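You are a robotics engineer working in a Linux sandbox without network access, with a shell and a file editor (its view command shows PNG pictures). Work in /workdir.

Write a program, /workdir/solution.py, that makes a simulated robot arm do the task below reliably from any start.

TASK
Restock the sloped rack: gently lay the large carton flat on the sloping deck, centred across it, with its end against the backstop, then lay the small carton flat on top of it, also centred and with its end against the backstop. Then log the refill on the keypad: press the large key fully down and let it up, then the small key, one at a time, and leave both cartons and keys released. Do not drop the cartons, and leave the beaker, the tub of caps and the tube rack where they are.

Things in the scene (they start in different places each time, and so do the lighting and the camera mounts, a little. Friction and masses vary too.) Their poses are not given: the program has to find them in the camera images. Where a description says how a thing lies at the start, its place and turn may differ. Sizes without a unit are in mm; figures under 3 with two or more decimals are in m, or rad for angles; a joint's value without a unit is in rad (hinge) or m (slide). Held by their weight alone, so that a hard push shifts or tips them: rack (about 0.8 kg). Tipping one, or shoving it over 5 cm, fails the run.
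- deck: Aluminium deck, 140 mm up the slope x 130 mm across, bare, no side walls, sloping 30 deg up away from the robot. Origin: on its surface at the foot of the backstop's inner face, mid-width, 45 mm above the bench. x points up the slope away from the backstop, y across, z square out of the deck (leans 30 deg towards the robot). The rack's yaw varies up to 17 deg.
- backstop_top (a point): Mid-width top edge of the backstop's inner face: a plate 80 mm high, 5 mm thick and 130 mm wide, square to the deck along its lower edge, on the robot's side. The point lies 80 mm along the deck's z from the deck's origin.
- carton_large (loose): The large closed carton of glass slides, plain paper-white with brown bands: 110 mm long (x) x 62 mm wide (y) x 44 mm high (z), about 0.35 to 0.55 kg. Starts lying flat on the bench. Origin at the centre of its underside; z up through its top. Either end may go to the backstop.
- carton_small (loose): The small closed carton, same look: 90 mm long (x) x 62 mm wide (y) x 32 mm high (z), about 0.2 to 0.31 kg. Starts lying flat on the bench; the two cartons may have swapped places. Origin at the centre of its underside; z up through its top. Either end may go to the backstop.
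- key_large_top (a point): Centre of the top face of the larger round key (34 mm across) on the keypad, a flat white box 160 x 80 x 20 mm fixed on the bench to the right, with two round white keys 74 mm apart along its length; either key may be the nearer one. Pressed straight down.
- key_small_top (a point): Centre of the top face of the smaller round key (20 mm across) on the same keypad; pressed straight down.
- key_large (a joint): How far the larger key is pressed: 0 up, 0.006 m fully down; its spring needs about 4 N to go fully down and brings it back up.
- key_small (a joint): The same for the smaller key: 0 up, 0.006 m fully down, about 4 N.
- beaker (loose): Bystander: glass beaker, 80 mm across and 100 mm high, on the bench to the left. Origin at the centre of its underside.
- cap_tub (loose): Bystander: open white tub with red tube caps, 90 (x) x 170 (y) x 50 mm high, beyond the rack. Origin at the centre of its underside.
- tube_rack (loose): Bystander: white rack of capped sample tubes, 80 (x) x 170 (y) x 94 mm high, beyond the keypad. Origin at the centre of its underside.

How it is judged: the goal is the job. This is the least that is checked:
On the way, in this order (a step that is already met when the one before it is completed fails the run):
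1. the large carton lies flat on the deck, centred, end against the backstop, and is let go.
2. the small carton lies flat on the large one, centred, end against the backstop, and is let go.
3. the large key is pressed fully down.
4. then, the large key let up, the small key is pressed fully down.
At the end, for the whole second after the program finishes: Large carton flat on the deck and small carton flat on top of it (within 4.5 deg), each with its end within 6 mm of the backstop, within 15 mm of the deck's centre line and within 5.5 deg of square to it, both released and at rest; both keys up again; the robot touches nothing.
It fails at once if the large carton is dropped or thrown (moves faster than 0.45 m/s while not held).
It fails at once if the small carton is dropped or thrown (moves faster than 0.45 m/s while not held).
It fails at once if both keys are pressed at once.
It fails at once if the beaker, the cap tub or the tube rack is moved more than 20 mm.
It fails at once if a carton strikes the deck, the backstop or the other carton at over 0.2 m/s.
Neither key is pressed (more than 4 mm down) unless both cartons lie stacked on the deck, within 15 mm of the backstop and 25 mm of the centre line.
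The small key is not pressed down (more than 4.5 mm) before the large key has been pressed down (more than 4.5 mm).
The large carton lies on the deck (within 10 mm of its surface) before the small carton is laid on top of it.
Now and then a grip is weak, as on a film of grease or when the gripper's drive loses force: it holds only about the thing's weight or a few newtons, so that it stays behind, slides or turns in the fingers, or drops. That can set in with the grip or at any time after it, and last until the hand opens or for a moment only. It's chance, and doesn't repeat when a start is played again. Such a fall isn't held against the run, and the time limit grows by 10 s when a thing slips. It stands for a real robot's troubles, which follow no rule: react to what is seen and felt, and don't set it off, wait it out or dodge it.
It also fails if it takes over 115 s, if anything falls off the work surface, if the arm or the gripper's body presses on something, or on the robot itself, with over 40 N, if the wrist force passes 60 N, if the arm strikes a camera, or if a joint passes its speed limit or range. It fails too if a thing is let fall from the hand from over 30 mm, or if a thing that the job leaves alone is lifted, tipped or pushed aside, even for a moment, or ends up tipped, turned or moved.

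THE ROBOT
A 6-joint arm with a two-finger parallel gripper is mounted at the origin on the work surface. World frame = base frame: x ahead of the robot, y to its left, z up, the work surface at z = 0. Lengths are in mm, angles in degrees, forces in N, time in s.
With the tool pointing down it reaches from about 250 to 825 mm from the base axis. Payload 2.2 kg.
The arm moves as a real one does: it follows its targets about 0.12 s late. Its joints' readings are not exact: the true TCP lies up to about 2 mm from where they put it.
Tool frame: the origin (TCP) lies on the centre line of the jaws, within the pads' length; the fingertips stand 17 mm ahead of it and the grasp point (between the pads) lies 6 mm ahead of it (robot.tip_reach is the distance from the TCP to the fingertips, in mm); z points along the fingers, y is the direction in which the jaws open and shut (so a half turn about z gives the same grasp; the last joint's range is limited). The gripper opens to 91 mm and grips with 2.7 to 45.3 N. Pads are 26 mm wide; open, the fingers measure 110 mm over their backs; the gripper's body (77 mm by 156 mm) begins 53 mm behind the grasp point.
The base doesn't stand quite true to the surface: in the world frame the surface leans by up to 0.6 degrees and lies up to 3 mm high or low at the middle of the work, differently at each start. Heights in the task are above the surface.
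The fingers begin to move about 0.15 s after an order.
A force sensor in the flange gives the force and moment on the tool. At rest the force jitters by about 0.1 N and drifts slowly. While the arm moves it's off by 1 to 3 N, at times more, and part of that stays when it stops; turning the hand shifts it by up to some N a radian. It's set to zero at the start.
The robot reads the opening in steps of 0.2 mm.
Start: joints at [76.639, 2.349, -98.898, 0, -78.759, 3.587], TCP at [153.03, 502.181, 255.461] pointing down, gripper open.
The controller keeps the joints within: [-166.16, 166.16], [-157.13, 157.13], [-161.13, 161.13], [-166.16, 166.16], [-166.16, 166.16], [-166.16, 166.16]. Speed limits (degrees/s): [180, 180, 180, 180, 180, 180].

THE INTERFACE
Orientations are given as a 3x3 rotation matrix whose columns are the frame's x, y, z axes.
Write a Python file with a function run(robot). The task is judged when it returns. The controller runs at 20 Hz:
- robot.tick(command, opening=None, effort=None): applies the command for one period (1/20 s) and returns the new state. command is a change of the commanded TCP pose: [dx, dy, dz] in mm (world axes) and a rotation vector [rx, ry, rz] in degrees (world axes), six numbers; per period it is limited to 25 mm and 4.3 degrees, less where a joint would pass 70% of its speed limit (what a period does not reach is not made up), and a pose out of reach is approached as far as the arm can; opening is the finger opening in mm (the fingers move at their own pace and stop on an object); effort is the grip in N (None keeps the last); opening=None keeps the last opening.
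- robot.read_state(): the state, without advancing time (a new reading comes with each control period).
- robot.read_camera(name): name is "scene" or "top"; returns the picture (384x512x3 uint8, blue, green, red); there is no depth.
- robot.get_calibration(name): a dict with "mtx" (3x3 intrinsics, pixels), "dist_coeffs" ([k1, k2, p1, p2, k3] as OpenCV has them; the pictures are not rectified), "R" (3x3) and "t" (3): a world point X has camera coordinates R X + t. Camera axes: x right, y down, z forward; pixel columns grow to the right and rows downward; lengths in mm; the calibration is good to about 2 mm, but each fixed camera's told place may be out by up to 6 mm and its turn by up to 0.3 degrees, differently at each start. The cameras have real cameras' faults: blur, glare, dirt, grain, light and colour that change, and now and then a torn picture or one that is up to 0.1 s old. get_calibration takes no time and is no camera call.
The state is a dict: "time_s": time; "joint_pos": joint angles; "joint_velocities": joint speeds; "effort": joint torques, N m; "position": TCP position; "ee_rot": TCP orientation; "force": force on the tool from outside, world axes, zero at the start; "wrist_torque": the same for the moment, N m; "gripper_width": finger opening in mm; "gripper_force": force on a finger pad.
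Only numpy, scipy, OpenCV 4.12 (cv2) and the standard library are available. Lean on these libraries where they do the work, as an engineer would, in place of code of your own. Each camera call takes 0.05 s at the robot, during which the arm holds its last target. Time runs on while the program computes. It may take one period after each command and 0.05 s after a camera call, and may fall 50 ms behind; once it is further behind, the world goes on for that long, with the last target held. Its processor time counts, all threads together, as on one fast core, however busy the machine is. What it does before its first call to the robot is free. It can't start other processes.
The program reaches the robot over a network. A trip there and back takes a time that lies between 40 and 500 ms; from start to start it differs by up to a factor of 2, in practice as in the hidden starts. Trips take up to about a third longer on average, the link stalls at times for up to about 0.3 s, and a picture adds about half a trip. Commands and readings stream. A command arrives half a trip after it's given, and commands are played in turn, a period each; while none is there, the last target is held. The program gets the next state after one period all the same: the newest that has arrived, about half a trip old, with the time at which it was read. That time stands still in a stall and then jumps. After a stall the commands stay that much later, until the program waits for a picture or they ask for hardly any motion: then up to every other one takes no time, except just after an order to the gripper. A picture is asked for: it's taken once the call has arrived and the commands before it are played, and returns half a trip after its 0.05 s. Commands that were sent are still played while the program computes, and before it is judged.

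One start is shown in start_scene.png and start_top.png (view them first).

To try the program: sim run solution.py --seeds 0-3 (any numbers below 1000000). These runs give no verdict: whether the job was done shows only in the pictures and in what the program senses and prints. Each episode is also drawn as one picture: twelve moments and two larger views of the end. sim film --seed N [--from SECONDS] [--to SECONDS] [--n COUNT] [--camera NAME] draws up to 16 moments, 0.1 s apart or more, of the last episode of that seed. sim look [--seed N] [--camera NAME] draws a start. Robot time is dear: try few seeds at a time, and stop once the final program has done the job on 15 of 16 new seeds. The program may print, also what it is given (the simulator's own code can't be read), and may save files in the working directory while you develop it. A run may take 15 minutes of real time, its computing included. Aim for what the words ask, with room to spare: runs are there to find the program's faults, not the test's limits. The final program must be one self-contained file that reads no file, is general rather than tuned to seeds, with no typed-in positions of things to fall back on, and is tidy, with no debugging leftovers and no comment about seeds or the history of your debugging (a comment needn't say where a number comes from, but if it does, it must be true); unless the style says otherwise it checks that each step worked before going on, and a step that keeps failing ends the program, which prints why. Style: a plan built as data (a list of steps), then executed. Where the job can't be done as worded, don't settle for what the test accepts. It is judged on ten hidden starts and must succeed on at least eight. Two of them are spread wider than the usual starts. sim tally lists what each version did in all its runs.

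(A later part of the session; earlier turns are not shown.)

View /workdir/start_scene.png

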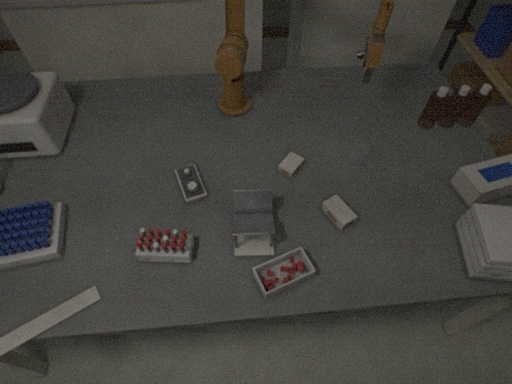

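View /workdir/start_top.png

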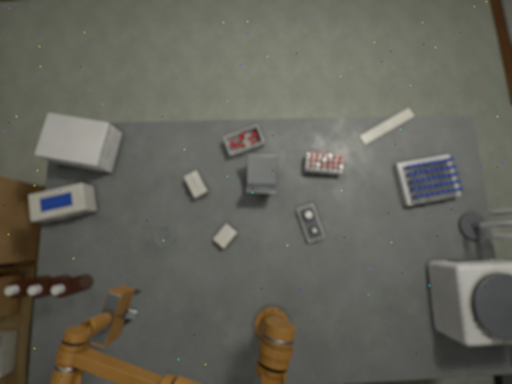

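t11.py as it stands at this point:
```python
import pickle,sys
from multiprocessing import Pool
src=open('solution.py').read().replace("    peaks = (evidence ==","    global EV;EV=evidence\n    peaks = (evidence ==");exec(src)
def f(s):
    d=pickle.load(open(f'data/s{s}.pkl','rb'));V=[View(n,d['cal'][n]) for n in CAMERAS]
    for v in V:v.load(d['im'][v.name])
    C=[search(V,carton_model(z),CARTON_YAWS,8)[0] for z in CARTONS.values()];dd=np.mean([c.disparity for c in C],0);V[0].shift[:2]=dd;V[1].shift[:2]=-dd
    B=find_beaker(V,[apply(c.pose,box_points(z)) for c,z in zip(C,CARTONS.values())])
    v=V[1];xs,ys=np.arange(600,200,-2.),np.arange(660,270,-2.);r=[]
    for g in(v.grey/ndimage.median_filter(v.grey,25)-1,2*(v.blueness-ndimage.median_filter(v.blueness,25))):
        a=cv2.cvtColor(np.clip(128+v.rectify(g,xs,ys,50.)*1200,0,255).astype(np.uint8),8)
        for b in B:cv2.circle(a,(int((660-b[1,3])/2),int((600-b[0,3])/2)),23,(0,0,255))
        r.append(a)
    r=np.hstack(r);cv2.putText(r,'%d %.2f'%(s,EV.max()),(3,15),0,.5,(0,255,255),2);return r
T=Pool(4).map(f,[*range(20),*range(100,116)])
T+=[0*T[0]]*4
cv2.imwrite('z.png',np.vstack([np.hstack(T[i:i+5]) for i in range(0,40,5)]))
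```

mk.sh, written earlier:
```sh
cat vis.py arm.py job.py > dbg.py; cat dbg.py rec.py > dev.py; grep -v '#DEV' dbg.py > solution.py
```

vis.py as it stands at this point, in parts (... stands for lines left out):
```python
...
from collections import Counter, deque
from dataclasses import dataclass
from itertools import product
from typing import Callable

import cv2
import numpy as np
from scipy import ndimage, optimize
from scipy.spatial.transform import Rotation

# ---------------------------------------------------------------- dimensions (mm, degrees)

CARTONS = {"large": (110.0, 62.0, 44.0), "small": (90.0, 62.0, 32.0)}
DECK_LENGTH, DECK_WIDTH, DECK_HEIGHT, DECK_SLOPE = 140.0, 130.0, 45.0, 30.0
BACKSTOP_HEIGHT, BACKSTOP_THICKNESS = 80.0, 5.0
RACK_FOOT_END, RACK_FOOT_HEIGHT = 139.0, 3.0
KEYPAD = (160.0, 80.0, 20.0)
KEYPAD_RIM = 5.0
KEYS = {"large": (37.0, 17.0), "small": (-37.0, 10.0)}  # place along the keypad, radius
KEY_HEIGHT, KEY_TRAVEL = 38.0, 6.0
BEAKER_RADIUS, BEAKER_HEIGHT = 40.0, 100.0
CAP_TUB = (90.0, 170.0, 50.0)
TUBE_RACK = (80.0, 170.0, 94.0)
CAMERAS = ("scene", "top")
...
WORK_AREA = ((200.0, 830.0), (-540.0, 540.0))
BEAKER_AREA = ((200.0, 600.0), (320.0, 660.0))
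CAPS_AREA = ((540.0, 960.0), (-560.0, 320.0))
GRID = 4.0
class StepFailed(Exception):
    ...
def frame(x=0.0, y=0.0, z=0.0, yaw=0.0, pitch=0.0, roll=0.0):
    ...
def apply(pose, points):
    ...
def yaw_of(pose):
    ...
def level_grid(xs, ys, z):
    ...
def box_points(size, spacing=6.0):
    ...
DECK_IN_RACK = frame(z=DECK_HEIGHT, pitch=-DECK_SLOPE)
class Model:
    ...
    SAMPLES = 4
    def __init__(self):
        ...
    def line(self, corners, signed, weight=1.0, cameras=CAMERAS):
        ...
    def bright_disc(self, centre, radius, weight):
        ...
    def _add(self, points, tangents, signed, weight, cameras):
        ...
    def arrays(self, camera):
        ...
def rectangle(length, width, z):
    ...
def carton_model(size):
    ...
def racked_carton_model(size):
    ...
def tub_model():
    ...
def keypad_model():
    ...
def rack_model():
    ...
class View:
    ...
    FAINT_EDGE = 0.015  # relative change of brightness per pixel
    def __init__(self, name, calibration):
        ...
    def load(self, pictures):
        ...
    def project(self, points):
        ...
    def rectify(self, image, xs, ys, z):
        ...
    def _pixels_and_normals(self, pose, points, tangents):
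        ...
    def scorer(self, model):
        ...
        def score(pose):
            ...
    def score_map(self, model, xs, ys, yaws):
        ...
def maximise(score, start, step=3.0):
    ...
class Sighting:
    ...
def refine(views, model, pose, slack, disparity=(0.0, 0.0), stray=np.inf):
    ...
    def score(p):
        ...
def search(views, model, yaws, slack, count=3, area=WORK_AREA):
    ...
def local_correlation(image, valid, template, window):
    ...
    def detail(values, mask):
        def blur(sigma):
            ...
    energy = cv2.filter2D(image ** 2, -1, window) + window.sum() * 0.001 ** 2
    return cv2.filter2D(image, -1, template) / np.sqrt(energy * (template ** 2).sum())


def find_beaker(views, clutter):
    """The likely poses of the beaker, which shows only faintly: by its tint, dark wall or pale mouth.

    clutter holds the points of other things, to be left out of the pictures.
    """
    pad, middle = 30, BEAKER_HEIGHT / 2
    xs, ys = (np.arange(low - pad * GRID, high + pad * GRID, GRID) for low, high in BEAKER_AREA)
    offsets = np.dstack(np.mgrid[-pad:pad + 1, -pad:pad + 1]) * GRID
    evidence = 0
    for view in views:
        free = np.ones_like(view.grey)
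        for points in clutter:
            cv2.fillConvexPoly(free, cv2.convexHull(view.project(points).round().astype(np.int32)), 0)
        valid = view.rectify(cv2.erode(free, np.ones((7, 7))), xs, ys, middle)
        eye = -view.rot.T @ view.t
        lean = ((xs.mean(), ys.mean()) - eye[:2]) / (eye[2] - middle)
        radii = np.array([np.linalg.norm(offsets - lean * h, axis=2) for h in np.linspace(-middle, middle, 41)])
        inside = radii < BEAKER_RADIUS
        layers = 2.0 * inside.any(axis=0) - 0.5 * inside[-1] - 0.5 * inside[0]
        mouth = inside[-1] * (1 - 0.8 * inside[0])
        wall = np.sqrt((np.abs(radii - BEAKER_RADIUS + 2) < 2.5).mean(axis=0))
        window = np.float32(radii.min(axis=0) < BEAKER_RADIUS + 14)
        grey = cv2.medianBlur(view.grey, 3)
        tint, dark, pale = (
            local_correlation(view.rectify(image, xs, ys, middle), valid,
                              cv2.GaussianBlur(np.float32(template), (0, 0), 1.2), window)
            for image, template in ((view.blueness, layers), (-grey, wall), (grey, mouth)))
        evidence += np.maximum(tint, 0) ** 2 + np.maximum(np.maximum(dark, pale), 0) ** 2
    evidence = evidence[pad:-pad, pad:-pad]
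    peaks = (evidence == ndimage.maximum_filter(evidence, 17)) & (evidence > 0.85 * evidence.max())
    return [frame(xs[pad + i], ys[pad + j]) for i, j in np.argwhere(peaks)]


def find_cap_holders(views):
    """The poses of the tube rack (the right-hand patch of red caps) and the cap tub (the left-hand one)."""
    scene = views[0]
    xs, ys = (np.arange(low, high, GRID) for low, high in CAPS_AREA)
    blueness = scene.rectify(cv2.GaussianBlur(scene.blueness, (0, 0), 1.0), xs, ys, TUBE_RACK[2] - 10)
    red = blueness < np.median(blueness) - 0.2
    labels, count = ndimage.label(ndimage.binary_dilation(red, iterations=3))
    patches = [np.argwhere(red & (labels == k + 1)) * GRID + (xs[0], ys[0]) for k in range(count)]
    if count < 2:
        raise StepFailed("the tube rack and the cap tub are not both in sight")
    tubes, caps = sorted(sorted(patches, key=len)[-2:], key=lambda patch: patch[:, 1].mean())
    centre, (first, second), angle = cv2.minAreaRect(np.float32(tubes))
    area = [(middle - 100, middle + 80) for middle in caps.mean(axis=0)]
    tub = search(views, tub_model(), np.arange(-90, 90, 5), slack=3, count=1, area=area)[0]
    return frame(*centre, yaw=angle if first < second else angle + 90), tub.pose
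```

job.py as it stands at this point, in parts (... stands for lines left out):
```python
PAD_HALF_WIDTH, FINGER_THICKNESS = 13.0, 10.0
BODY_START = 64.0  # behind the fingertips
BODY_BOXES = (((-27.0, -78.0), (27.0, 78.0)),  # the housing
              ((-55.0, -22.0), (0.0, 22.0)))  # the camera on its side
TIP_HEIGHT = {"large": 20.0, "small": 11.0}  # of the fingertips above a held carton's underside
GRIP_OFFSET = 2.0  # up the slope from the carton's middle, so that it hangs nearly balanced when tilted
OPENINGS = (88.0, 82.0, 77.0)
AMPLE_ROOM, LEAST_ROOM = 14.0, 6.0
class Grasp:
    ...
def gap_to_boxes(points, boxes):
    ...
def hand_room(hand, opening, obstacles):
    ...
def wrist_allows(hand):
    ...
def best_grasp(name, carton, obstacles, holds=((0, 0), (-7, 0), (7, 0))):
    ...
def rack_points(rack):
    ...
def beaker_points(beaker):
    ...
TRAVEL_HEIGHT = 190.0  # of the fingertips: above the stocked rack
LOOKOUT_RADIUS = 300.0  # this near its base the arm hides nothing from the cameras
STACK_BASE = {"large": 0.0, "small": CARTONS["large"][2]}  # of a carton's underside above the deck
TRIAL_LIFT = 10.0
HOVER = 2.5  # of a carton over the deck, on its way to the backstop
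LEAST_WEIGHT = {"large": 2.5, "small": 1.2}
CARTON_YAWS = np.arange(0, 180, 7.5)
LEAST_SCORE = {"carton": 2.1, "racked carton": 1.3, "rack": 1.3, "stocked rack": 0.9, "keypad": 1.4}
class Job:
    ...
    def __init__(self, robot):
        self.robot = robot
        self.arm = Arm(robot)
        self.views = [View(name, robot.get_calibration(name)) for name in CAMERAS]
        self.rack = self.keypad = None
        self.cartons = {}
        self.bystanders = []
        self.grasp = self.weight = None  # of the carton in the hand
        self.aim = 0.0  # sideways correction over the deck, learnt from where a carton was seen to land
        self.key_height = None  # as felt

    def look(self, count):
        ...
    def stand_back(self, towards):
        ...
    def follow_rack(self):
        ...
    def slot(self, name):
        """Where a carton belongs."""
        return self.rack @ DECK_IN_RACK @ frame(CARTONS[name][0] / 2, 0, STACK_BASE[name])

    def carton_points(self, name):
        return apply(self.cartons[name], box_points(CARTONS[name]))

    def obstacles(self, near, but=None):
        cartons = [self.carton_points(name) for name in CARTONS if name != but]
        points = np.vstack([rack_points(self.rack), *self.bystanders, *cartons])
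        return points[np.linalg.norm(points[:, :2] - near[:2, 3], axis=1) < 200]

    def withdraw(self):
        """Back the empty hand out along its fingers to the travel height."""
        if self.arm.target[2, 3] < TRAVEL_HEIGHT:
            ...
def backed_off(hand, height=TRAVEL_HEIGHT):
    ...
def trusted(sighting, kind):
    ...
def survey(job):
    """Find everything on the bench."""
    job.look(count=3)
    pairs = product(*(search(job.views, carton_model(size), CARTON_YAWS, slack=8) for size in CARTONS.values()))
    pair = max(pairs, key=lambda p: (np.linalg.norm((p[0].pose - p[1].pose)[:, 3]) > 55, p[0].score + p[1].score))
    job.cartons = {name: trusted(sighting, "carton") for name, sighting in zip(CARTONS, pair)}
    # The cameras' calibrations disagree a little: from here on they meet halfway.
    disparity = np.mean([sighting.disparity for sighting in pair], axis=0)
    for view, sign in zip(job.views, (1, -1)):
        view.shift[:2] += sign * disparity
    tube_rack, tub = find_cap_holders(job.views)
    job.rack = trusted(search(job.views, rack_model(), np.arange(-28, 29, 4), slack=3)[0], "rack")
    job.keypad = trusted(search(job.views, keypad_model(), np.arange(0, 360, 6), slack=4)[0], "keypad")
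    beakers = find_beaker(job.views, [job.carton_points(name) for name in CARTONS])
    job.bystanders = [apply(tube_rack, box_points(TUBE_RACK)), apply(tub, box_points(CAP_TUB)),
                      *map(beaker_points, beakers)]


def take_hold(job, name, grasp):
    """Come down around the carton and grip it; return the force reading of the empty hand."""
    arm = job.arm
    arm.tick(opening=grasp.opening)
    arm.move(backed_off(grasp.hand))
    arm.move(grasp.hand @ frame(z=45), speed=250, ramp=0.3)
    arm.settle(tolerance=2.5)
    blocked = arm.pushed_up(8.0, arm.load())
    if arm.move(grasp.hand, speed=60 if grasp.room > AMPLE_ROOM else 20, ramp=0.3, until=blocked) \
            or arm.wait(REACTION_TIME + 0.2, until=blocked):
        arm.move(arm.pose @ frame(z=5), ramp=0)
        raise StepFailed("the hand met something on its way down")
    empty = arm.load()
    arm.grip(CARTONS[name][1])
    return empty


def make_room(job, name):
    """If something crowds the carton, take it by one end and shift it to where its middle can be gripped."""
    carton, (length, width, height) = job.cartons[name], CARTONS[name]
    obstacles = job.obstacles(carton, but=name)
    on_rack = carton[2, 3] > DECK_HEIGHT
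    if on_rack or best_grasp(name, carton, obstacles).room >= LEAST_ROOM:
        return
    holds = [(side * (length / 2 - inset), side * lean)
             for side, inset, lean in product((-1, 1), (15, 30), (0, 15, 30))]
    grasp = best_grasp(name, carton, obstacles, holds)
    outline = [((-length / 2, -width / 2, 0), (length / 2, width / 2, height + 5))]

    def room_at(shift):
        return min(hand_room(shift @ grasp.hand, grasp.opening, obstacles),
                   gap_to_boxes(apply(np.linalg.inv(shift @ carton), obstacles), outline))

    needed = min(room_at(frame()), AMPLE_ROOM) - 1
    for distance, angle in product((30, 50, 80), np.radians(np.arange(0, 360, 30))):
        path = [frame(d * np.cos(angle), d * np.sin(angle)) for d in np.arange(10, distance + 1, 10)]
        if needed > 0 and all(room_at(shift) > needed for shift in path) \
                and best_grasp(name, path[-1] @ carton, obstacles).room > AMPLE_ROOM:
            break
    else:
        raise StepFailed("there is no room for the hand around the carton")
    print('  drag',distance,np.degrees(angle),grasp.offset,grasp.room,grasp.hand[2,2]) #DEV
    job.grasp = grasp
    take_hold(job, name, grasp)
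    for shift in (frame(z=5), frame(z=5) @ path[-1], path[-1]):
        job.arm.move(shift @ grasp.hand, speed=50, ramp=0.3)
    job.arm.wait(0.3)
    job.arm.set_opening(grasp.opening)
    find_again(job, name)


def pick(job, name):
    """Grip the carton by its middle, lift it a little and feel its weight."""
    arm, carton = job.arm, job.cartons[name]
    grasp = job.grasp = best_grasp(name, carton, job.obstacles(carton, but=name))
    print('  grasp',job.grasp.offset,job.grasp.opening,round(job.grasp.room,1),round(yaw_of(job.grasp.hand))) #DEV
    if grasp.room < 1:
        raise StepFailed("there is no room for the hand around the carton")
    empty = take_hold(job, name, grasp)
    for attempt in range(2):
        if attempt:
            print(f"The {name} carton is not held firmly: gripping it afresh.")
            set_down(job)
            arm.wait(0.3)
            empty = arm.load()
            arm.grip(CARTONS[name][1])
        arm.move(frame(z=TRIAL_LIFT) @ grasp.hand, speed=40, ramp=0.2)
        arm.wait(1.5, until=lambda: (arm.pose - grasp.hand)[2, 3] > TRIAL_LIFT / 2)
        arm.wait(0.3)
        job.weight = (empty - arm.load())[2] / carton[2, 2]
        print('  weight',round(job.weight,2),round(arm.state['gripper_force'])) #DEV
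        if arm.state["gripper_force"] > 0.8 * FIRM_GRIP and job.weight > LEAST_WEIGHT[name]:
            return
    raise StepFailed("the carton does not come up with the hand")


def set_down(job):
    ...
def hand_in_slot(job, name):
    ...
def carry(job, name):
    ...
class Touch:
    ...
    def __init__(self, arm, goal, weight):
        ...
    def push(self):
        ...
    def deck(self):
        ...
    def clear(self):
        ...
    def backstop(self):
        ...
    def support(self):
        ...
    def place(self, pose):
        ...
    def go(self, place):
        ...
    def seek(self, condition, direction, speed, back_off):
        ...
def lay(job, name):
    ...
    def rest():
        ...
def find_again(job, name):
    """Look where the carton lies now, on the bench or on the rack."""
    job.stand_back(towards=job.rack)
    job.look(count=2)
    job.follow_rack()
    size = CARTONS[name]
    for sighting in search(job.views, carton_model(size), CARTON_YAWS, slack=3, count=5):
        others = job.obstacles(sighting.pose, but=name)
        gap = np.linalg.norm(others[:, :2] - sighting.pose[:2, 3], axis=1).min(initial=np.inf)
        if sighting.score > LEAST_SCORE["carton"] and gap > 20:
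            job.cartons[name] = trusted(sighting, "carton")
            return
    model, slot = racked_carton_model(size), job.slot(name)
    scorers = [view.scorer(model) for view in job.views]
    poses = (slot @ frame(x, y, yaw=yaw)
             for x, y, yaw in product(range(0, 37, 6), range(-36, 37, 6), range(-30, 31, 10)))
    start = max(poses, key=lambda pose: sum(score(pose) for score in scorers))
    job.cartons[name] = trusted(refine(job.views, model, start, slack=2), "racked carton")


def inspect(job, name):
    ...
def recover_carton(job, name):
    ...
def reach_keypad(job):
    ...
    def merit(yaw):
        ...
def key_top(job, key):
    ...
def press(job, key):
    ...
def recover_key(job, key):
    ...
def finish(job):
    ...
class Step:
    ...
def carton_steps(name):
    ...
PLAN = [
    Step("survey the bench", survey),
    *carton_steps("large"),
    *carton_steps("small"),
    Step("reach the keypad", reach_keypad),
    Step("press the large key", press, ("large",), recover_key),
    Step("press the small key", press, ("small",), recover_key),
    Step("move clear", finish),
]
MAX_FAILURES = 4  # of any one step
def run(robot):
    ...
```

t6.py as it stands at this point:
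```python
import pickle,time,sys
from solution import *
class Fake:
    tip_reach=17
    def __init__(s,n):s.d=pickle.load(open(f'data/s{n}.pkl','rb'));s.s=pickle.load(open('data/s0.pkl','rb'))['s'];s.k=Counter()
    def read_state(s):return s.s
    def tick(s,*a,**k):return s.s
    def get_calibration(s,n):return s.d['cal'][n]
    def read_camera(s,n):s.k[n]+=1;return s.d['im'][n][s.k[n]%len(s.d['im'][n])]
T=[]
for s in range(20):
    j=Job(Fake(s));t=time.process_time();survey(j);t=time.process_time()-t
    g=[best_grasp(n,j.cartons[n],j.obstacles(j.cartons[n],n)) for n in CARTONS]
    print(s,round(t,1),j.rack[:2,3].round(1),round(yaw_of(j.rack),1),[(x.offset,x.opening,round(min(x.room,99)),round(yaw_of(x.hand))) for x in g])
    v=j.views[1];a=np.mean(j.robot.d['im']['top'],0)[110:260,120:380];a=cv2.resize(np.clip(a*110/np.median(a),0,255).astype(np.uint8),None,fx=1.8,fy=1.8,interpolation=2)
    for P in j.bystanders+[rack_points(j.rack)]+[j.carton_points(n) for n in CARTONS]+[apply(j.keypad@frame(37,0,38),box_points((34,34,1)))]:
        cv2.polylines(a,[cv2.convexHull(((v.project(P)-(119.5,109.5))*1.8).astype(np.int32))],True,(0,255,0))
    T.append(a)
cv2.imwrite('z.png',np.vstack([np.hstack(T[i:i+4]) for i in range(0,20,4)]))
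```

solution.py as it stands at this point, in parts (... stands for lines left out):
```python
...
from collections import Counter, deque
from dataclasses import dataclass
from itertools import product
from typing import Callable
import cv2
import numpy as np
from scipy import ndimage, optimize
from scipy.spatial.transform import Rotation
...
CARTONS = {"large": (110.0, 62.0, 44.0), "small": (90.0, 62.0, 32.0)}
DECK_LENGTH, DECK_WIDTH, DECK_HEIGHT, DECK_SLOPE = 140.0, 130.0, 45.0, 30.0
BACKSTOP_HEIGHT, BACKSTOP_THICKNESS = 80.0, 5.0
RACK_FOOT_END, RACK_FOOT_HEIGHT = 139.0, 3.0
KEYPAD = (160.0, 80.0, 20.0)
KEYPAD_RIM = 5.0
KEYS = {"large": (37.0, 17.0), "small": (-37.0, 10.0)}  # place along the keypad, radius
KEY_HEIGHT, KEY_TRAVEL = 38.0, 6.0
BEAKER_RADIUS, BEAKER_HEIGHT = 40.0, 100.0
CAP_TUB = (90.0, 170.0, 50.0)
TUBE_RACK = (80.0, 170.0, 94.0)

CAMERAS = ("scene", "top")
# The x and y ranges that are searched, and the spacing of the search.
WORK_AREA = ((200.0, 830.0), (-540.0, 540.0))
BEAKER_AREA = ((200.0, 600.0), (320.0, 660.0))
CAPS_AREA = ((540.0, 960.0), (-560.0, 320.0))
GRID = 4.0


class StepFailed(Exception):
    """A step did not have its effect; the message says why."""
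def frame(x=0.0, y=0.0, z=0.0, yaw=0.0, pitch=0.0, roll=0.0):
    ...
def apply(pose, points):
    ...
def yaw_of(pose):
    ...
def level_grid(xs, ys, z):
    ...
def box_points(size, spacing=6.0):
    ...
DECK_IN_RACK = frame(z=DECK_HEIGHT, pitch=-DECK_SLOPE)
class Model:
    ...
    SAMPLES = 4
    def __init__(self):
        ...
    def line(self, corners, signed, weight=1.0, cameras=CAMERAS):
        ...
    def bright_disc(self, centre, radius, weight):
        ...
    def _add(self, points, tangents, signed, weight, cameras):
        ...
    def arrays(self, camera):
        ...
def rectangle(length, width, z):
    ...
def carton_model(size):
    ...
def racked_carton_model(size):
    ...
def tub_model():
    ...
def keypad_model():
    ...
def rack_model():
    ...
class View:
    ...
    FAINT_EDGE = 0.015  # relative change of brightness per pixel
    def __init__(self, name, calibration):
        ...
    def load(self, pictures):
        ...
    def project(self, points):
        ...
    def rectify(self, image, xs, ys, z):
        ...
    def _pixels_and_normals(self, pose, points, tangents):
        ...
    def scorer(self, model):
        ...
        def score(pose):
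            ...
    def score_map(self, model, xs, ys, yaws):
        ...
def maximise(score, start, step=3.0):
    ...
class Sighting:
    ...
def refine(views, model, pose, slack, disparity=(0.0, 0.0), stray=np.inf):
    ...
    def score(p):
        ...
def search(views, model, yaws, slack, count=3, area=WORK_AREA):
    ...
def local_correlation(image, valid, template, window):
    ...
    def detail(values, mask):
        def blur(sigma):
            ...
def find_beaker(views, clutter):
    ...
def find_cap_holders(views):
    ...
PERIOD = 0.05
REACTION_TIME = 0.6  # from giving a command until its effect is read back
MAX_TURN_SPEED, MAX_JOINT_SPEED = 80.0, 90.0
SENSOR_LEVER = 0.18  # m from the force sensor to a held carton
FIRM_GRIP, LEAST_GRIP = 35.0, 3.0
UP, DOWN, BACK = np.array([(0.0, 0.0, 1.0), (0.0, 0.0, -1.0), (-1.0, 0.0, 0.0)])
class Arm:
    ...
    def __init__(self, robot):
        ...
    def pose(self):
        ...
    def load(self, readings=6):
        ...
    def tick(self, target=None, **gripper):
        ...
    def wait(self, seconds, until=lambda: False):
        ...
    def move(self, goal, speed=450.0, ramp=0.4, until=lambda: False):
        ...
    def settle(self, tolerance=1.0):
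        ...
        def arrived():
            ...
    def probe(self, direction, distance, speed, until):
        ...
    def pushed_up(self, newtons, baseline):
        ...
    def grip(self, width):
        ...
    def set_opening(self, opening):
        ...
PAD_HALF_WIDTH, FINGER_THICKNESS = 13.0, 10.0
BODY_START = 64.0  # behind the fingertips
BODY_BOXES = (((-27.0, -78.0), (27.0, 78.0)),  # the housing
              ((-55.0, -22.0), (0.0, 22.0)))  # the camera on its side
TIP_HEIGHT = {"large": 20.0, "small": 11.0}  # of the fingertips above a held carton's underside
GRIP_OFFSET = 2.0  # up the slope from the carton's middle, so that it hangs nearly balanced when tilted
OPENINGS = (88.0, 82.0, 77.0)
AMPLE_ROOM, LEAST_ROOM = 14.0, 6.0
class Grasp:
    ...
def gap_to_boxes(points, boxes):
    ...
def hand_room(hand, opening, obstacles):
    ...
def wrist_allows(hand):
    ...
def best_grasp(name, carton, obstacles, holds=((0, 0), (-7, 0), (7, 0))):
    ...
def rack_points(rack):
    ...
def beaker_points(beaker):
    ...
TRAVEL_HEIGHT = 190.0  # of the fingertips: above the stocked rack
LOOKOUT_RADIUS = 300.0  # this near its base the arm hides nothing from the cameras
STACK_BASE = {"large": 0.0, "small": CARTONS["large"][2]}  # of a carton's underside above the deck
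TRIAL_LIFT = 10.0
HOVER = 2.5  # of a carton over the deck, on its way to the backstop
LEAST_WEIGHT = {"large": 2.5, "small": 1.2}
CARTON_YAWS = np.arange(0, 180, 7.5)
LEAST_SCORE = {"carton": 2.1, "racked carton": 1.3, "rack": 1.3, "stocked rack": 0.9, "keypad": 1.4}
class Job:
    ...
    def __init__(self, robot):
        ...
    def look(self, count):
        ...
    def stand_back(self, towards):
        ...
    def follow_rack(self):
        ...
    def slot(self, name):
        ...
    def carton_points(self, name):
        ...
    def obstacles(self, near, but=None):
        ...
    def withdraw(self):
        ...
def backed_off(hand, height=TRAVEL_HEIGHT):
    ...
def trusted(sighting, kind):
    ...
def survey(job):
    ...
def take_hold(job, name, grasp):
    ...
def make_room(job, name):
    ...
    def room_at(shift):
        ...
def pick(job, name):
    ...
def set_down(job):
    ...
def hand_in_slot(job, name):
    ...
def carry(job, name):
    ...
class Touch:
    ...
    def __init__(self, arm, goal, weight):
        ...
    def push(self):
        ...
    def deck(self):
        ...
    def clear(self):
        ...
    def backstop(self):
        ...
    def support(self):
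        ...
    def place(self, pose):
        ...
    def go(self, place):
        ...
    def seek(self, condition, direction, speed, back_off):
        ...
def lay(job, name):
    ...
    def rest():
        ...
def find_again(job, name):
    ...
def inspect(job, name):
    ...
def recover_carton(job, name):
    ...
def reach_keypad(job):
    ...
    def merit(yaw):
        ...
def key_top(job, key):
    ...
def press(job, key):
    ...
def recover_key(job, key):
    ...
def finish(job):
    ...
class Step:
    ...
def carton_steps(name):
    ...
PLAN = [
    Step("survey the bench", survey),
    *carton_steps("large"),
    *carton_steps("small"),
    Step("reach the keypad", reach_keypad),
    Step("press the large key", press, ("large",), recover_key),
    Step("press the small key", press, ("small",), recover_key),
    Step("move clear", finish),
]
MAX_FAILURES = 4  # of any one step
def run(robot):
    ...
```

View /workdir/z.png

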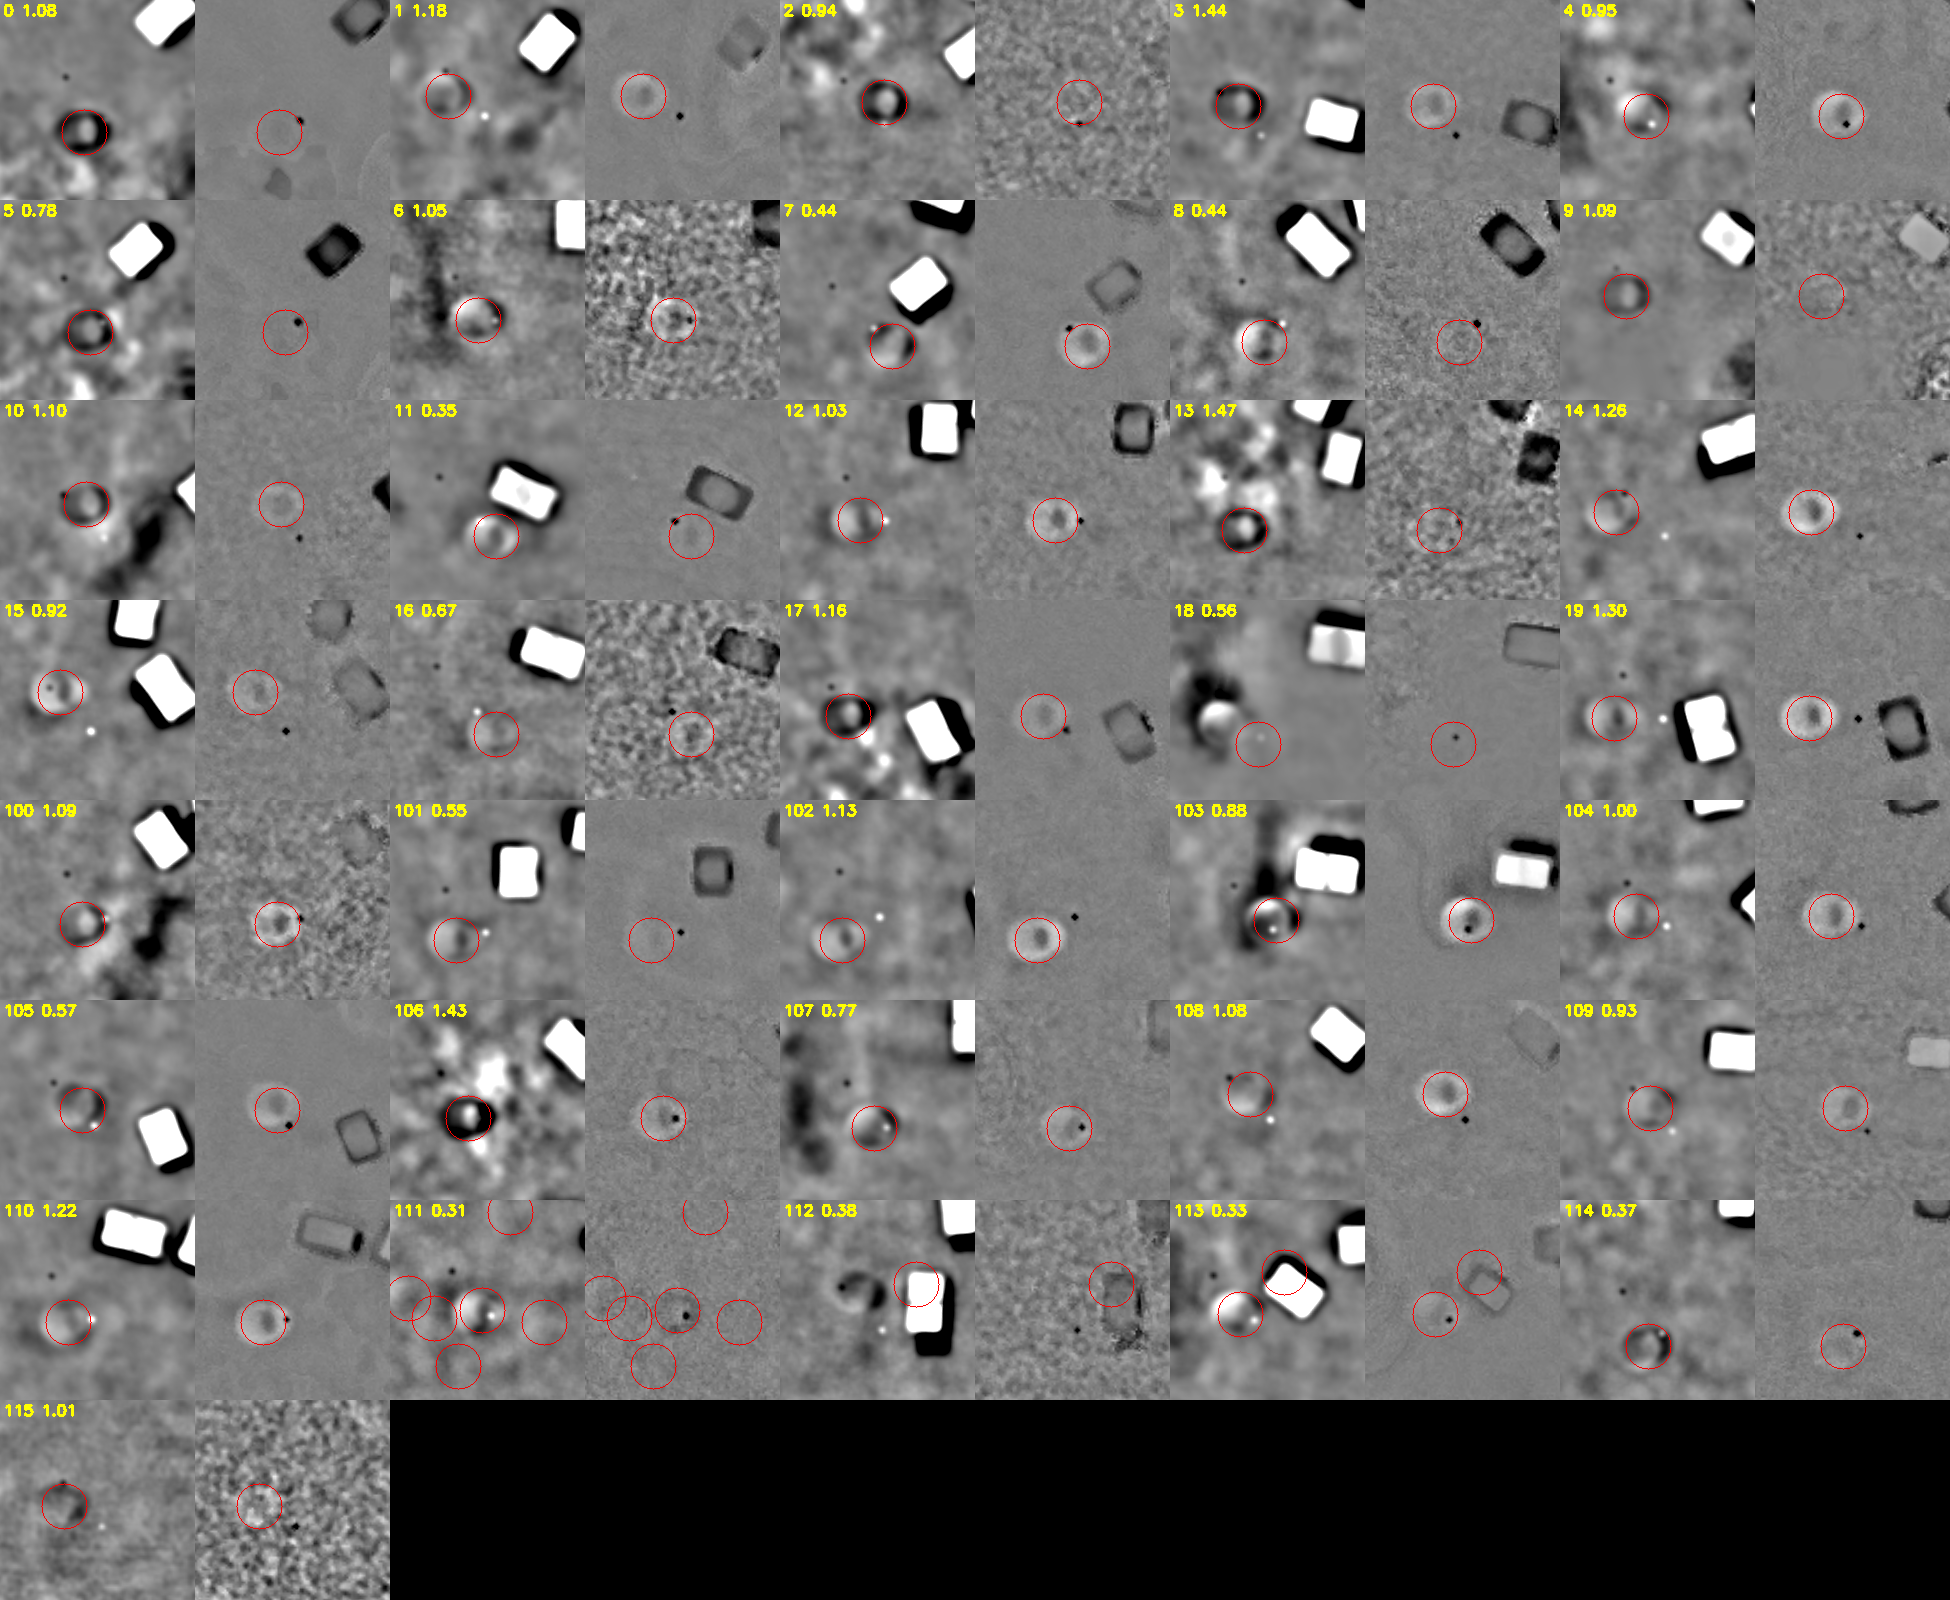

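```bash
cd /workdir; python3 - <<'E'
s=open('vis.py').read()
i=s.index("        mouth = inside[-1]");j=s.index("def find_cap_holders")
s=s[:i]+'''        mouth, foot = inside[-1] * (1 - 0.8 * inside[0]), inside[0] * (1 - 0.8 * inside[-1])
        wall = np.sqrt((np.abs(radii - BEAKER_RADIUS + 2) < 2.5).mean(axis=0))
        window = np.float32(radii.min(axis=0) < BEAKER_RADIUS + 14)
        shadings = (-wall, mouth, mouth - foot, mouth - foot - 2 * wall)
        for image, looks in ((view.blueness, [layers]), (cv2.medianBlur(view.grey, 3), shadings)):
            plane = view.rectify(image, xs, ys, middle)
            fits = [local_correlation(plane, valid, cv2.GaussianBlur(np.float32(look), (0, 0), 1.2), window)
                    for look in looks]
            evidence += np.max(fits, axis=0, initial=0) ** 2
    places = level_grid(xs, ys, 0)[pad:-pad, pad:-pad, :2]
    gaps, _ = KDTree(np.vstack(clutter)[:, :2]).query(places)
    evidence = evidence[pad:-pad, pad:-pad] * (gaps > BEAKER_RADIUS + 10)
    peaks = (evidence == ndimage.maximum_filter(evidence, 17)) & (evidence > 0.9 * evidence.max())
    return [frame(*place) for place in places[peaks]]


'''+s[j:]
s=s.replace("from scipy.spatial.transform","from scipy.spatial import KDTree\nfrom scipy.spatial.transform")
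s=s.replace("by its tint, dark wall or pale mouth.","by its tint and its shading.").replace("other things, to be left out of the pictures.","other things: they are left out of the pictures, and it cannot stand there.")
open('vis.py','w').write(s)
s=open('job.py').read()
s=s.replace("        self.bystanders = []\n","        self.cap_holders, self.beakers = [], []  # as sets of points\n")
s=s.replace('''    def obstacles(self, near, but=None):
        cartons = [self.carton_points(name) for name in CARTONS if name != but]
        points = np.vstack([rack_points(self.rack), *self.bystanders, *cartons])''','''    def obstacles(self, near, but=None, glass=True):
        """Points on the things around a pose, but for one carton."""
        cartons = [self.carton_points(name) for name in CARTONS if name != but]
        points = np.vstack([rack_points(self.rack), *self.cap_holders, *cartons, *(self.beakers if glass else [])])''')
i=s.index("    job.bystanders = [");j=s.index("\n\ndef take_hold")
s=s[:i]+"""    job.cap_holders = [apply(tube_rack, box_points(TUBE_RACK)), apply(tub, box_points(CAP_TUB))]
    job.beakers = [beaker_points(beaker) for beaker in beakers]
"""+s[j:]
s=s.replace("job.obstacles(sighting.pose, but=name)","job.obstacles(sighting.pose, but=name, glass=False)")
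s=s.replace("product((30, 50, 80),","product((30, 50, 80, 120),")
s=s.replace('''    else:
        raise StepFailed("there is no room for the hand around the carton")
''','''    else:
        print(f"The {name} carton cannot be shifted: trying it where it lies.")
        return
''')
open('job.py','w').write(s)
E
sh mk.sh; export OMP_NUM_THREADS=1 OPENBLAS_NUM_THREADS=1; python3 t11.py
```

View /workdir/z.png

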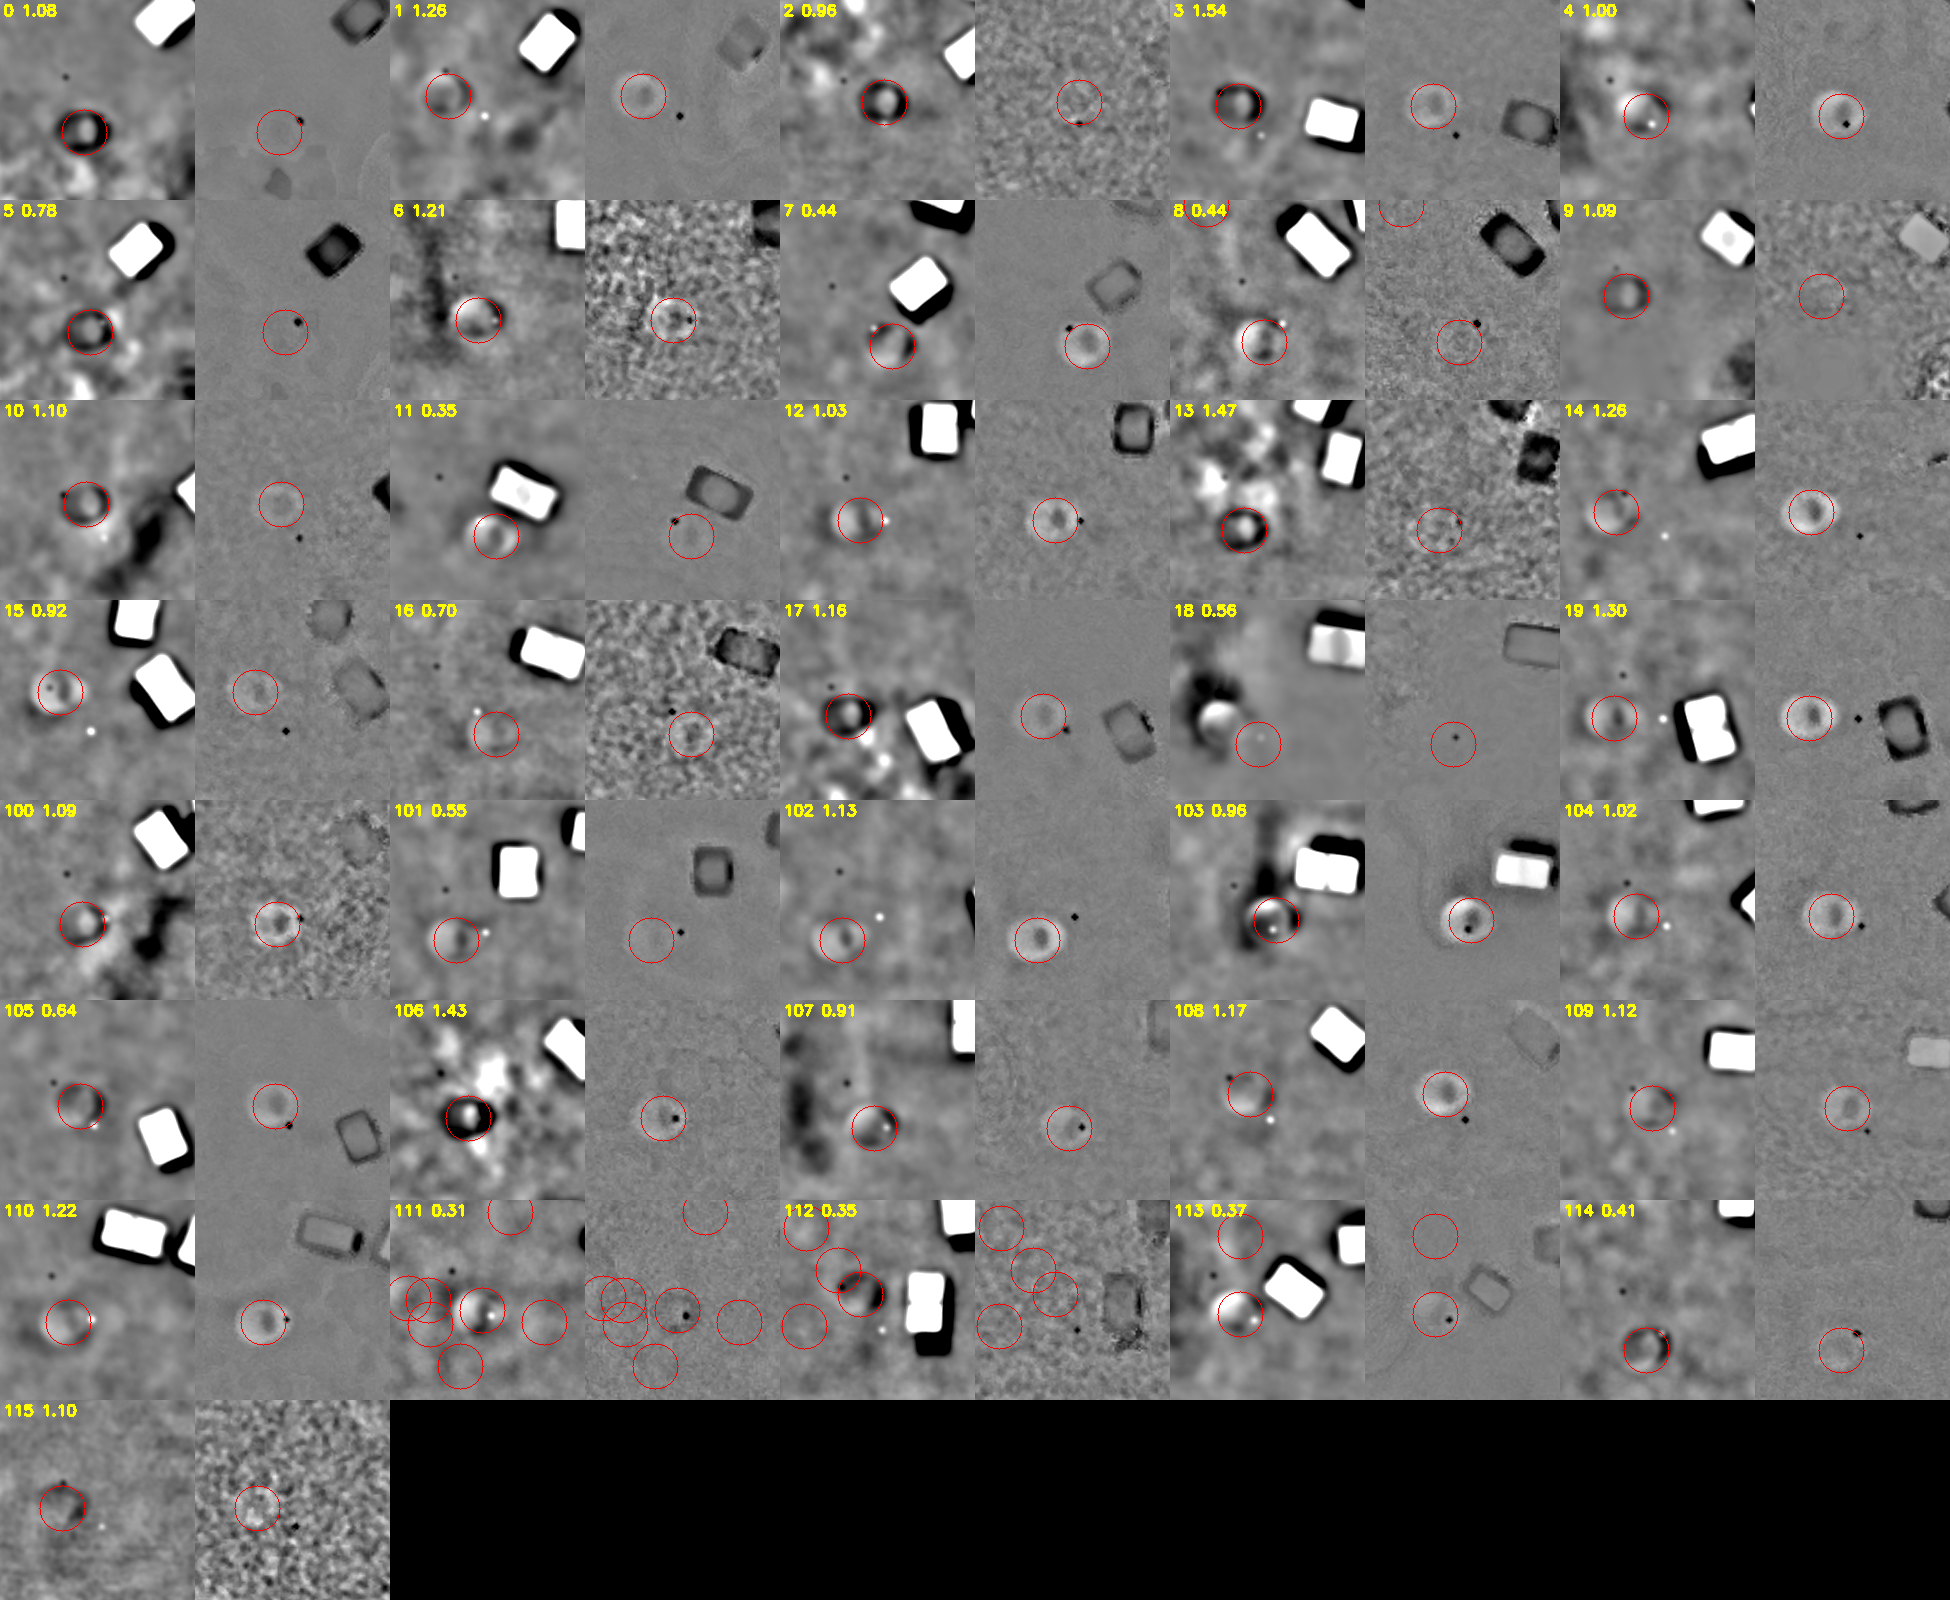

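```bash
cd /workdir; python3 - <<'E'
s=open('vis.py').read()
s=s.replace("for image, looks in ((view.blueness, [layers]), (cv2.medianBlur(view.grey, 3), shadings)):\n            plane = view.rectify(image, xs, ys, middle)","for image, speck, looks in ((view.blueness, 5, [layers]), (view.grey, 3, shadings)):\n            plane = view.rectify(cv2.medianBlur(image, speck), xs, ys, middle)")
s=s.replace("((200.0, 600.0), (320.0, 660.0))","((220.0, 520.0), (350.0, 650.0))")
open('vis.py','w').write(s)
E
sh mk.sh; export OMP_NUM_THREADS=1 OPENBLAS_NUM_THREADS=1; sed -i 's/for s in range(20):/for s in [*range(20),*range(100,116)]:/; s/print(s,round(t,1),j.rack.*/print(s,round(t,1),[b.mean(0)[:2].round().astype(int).tolist() for b in j.beakers],[round(min(x.room,99)) for x in g])/' t6.py; python3 t6.py | paste - - -; sim run solution.py --seeds 11,112,113 | grep -v 'drawn\|printed'
```

```text
0 2.0 [[337, 490]] [45, 39]		
seed 11: ran (86.68 s, 2.38 s of it while the program computed)
  peaks (forces smoothed over 0.04 s; joint_speed as a share of its limit): {'wrist_N': 11.4, 'joint_speed': 0.48}
    The large carton is laid, 3 mm off centre and 1.0 deg off square.
    The small carton is laid, 2 mm off centre and 2.1 deg off square.
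    The large key bottomed out 4.8 mm after it was felt, and is let up.
    The small key bottomed out 5.6 mm after it was felt, and is let up.
    The rack is restocked and the refill is logged.
seed 112: ran (80.98 s, 2.11 s of it while the program computed)
  peaks (forces smoothed over 0.04 s; joint_speed as a share of its limit): {'wrist_N': 14.3, 'joint_speed': 0.44}
    The large carton is not held firmly: gripping it afresh.
    The large carton is laid, 2 mm off centre and 0.8 deg off square.
    The small carton is laid, 0 mm off centre and 0.6 deg off square.
    The large key bottomed out 5.2 mm after it was felt, and is let up.
    The small key bottomed out 5.3 mm after it was felt, and is let up.
    The rack is restocked and the refill is logged.
seed 113: ran (89.52 s, 2.38 s of it while the program computed)
  peaks (forces smoothed over 0.04 s; joint_speed as a share of its limit): {'wrist_N': 13.87, 'joint_speed': 0.43}
    The large carton is laid, 1 mm off centre and 0.2 deg off square.
    The small carton is laid, 2 mm off centre and 0.1 deg off square.
    The large key bottomed out 5.2 mm after it was felt, and is let up.
    The small key bottomed out 5.4 mm after it was felt, and is let up.
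    The rack is restocked and the refill is logged.
3 run
Traceback (most recent call last):
  File "/workdir/t6.py", line 16, in <module>
    for P in j.bystanders+[rack_points(j.rack)]+[j.carton_points(n) for n in CARTONS]+[apply(j.keypad@frame(37,0,38),box_points((34,34,1)))]:
             ^^^^^^^^^^^^
AttributeError: 'Job' object has no attribute 'bystanders'
```

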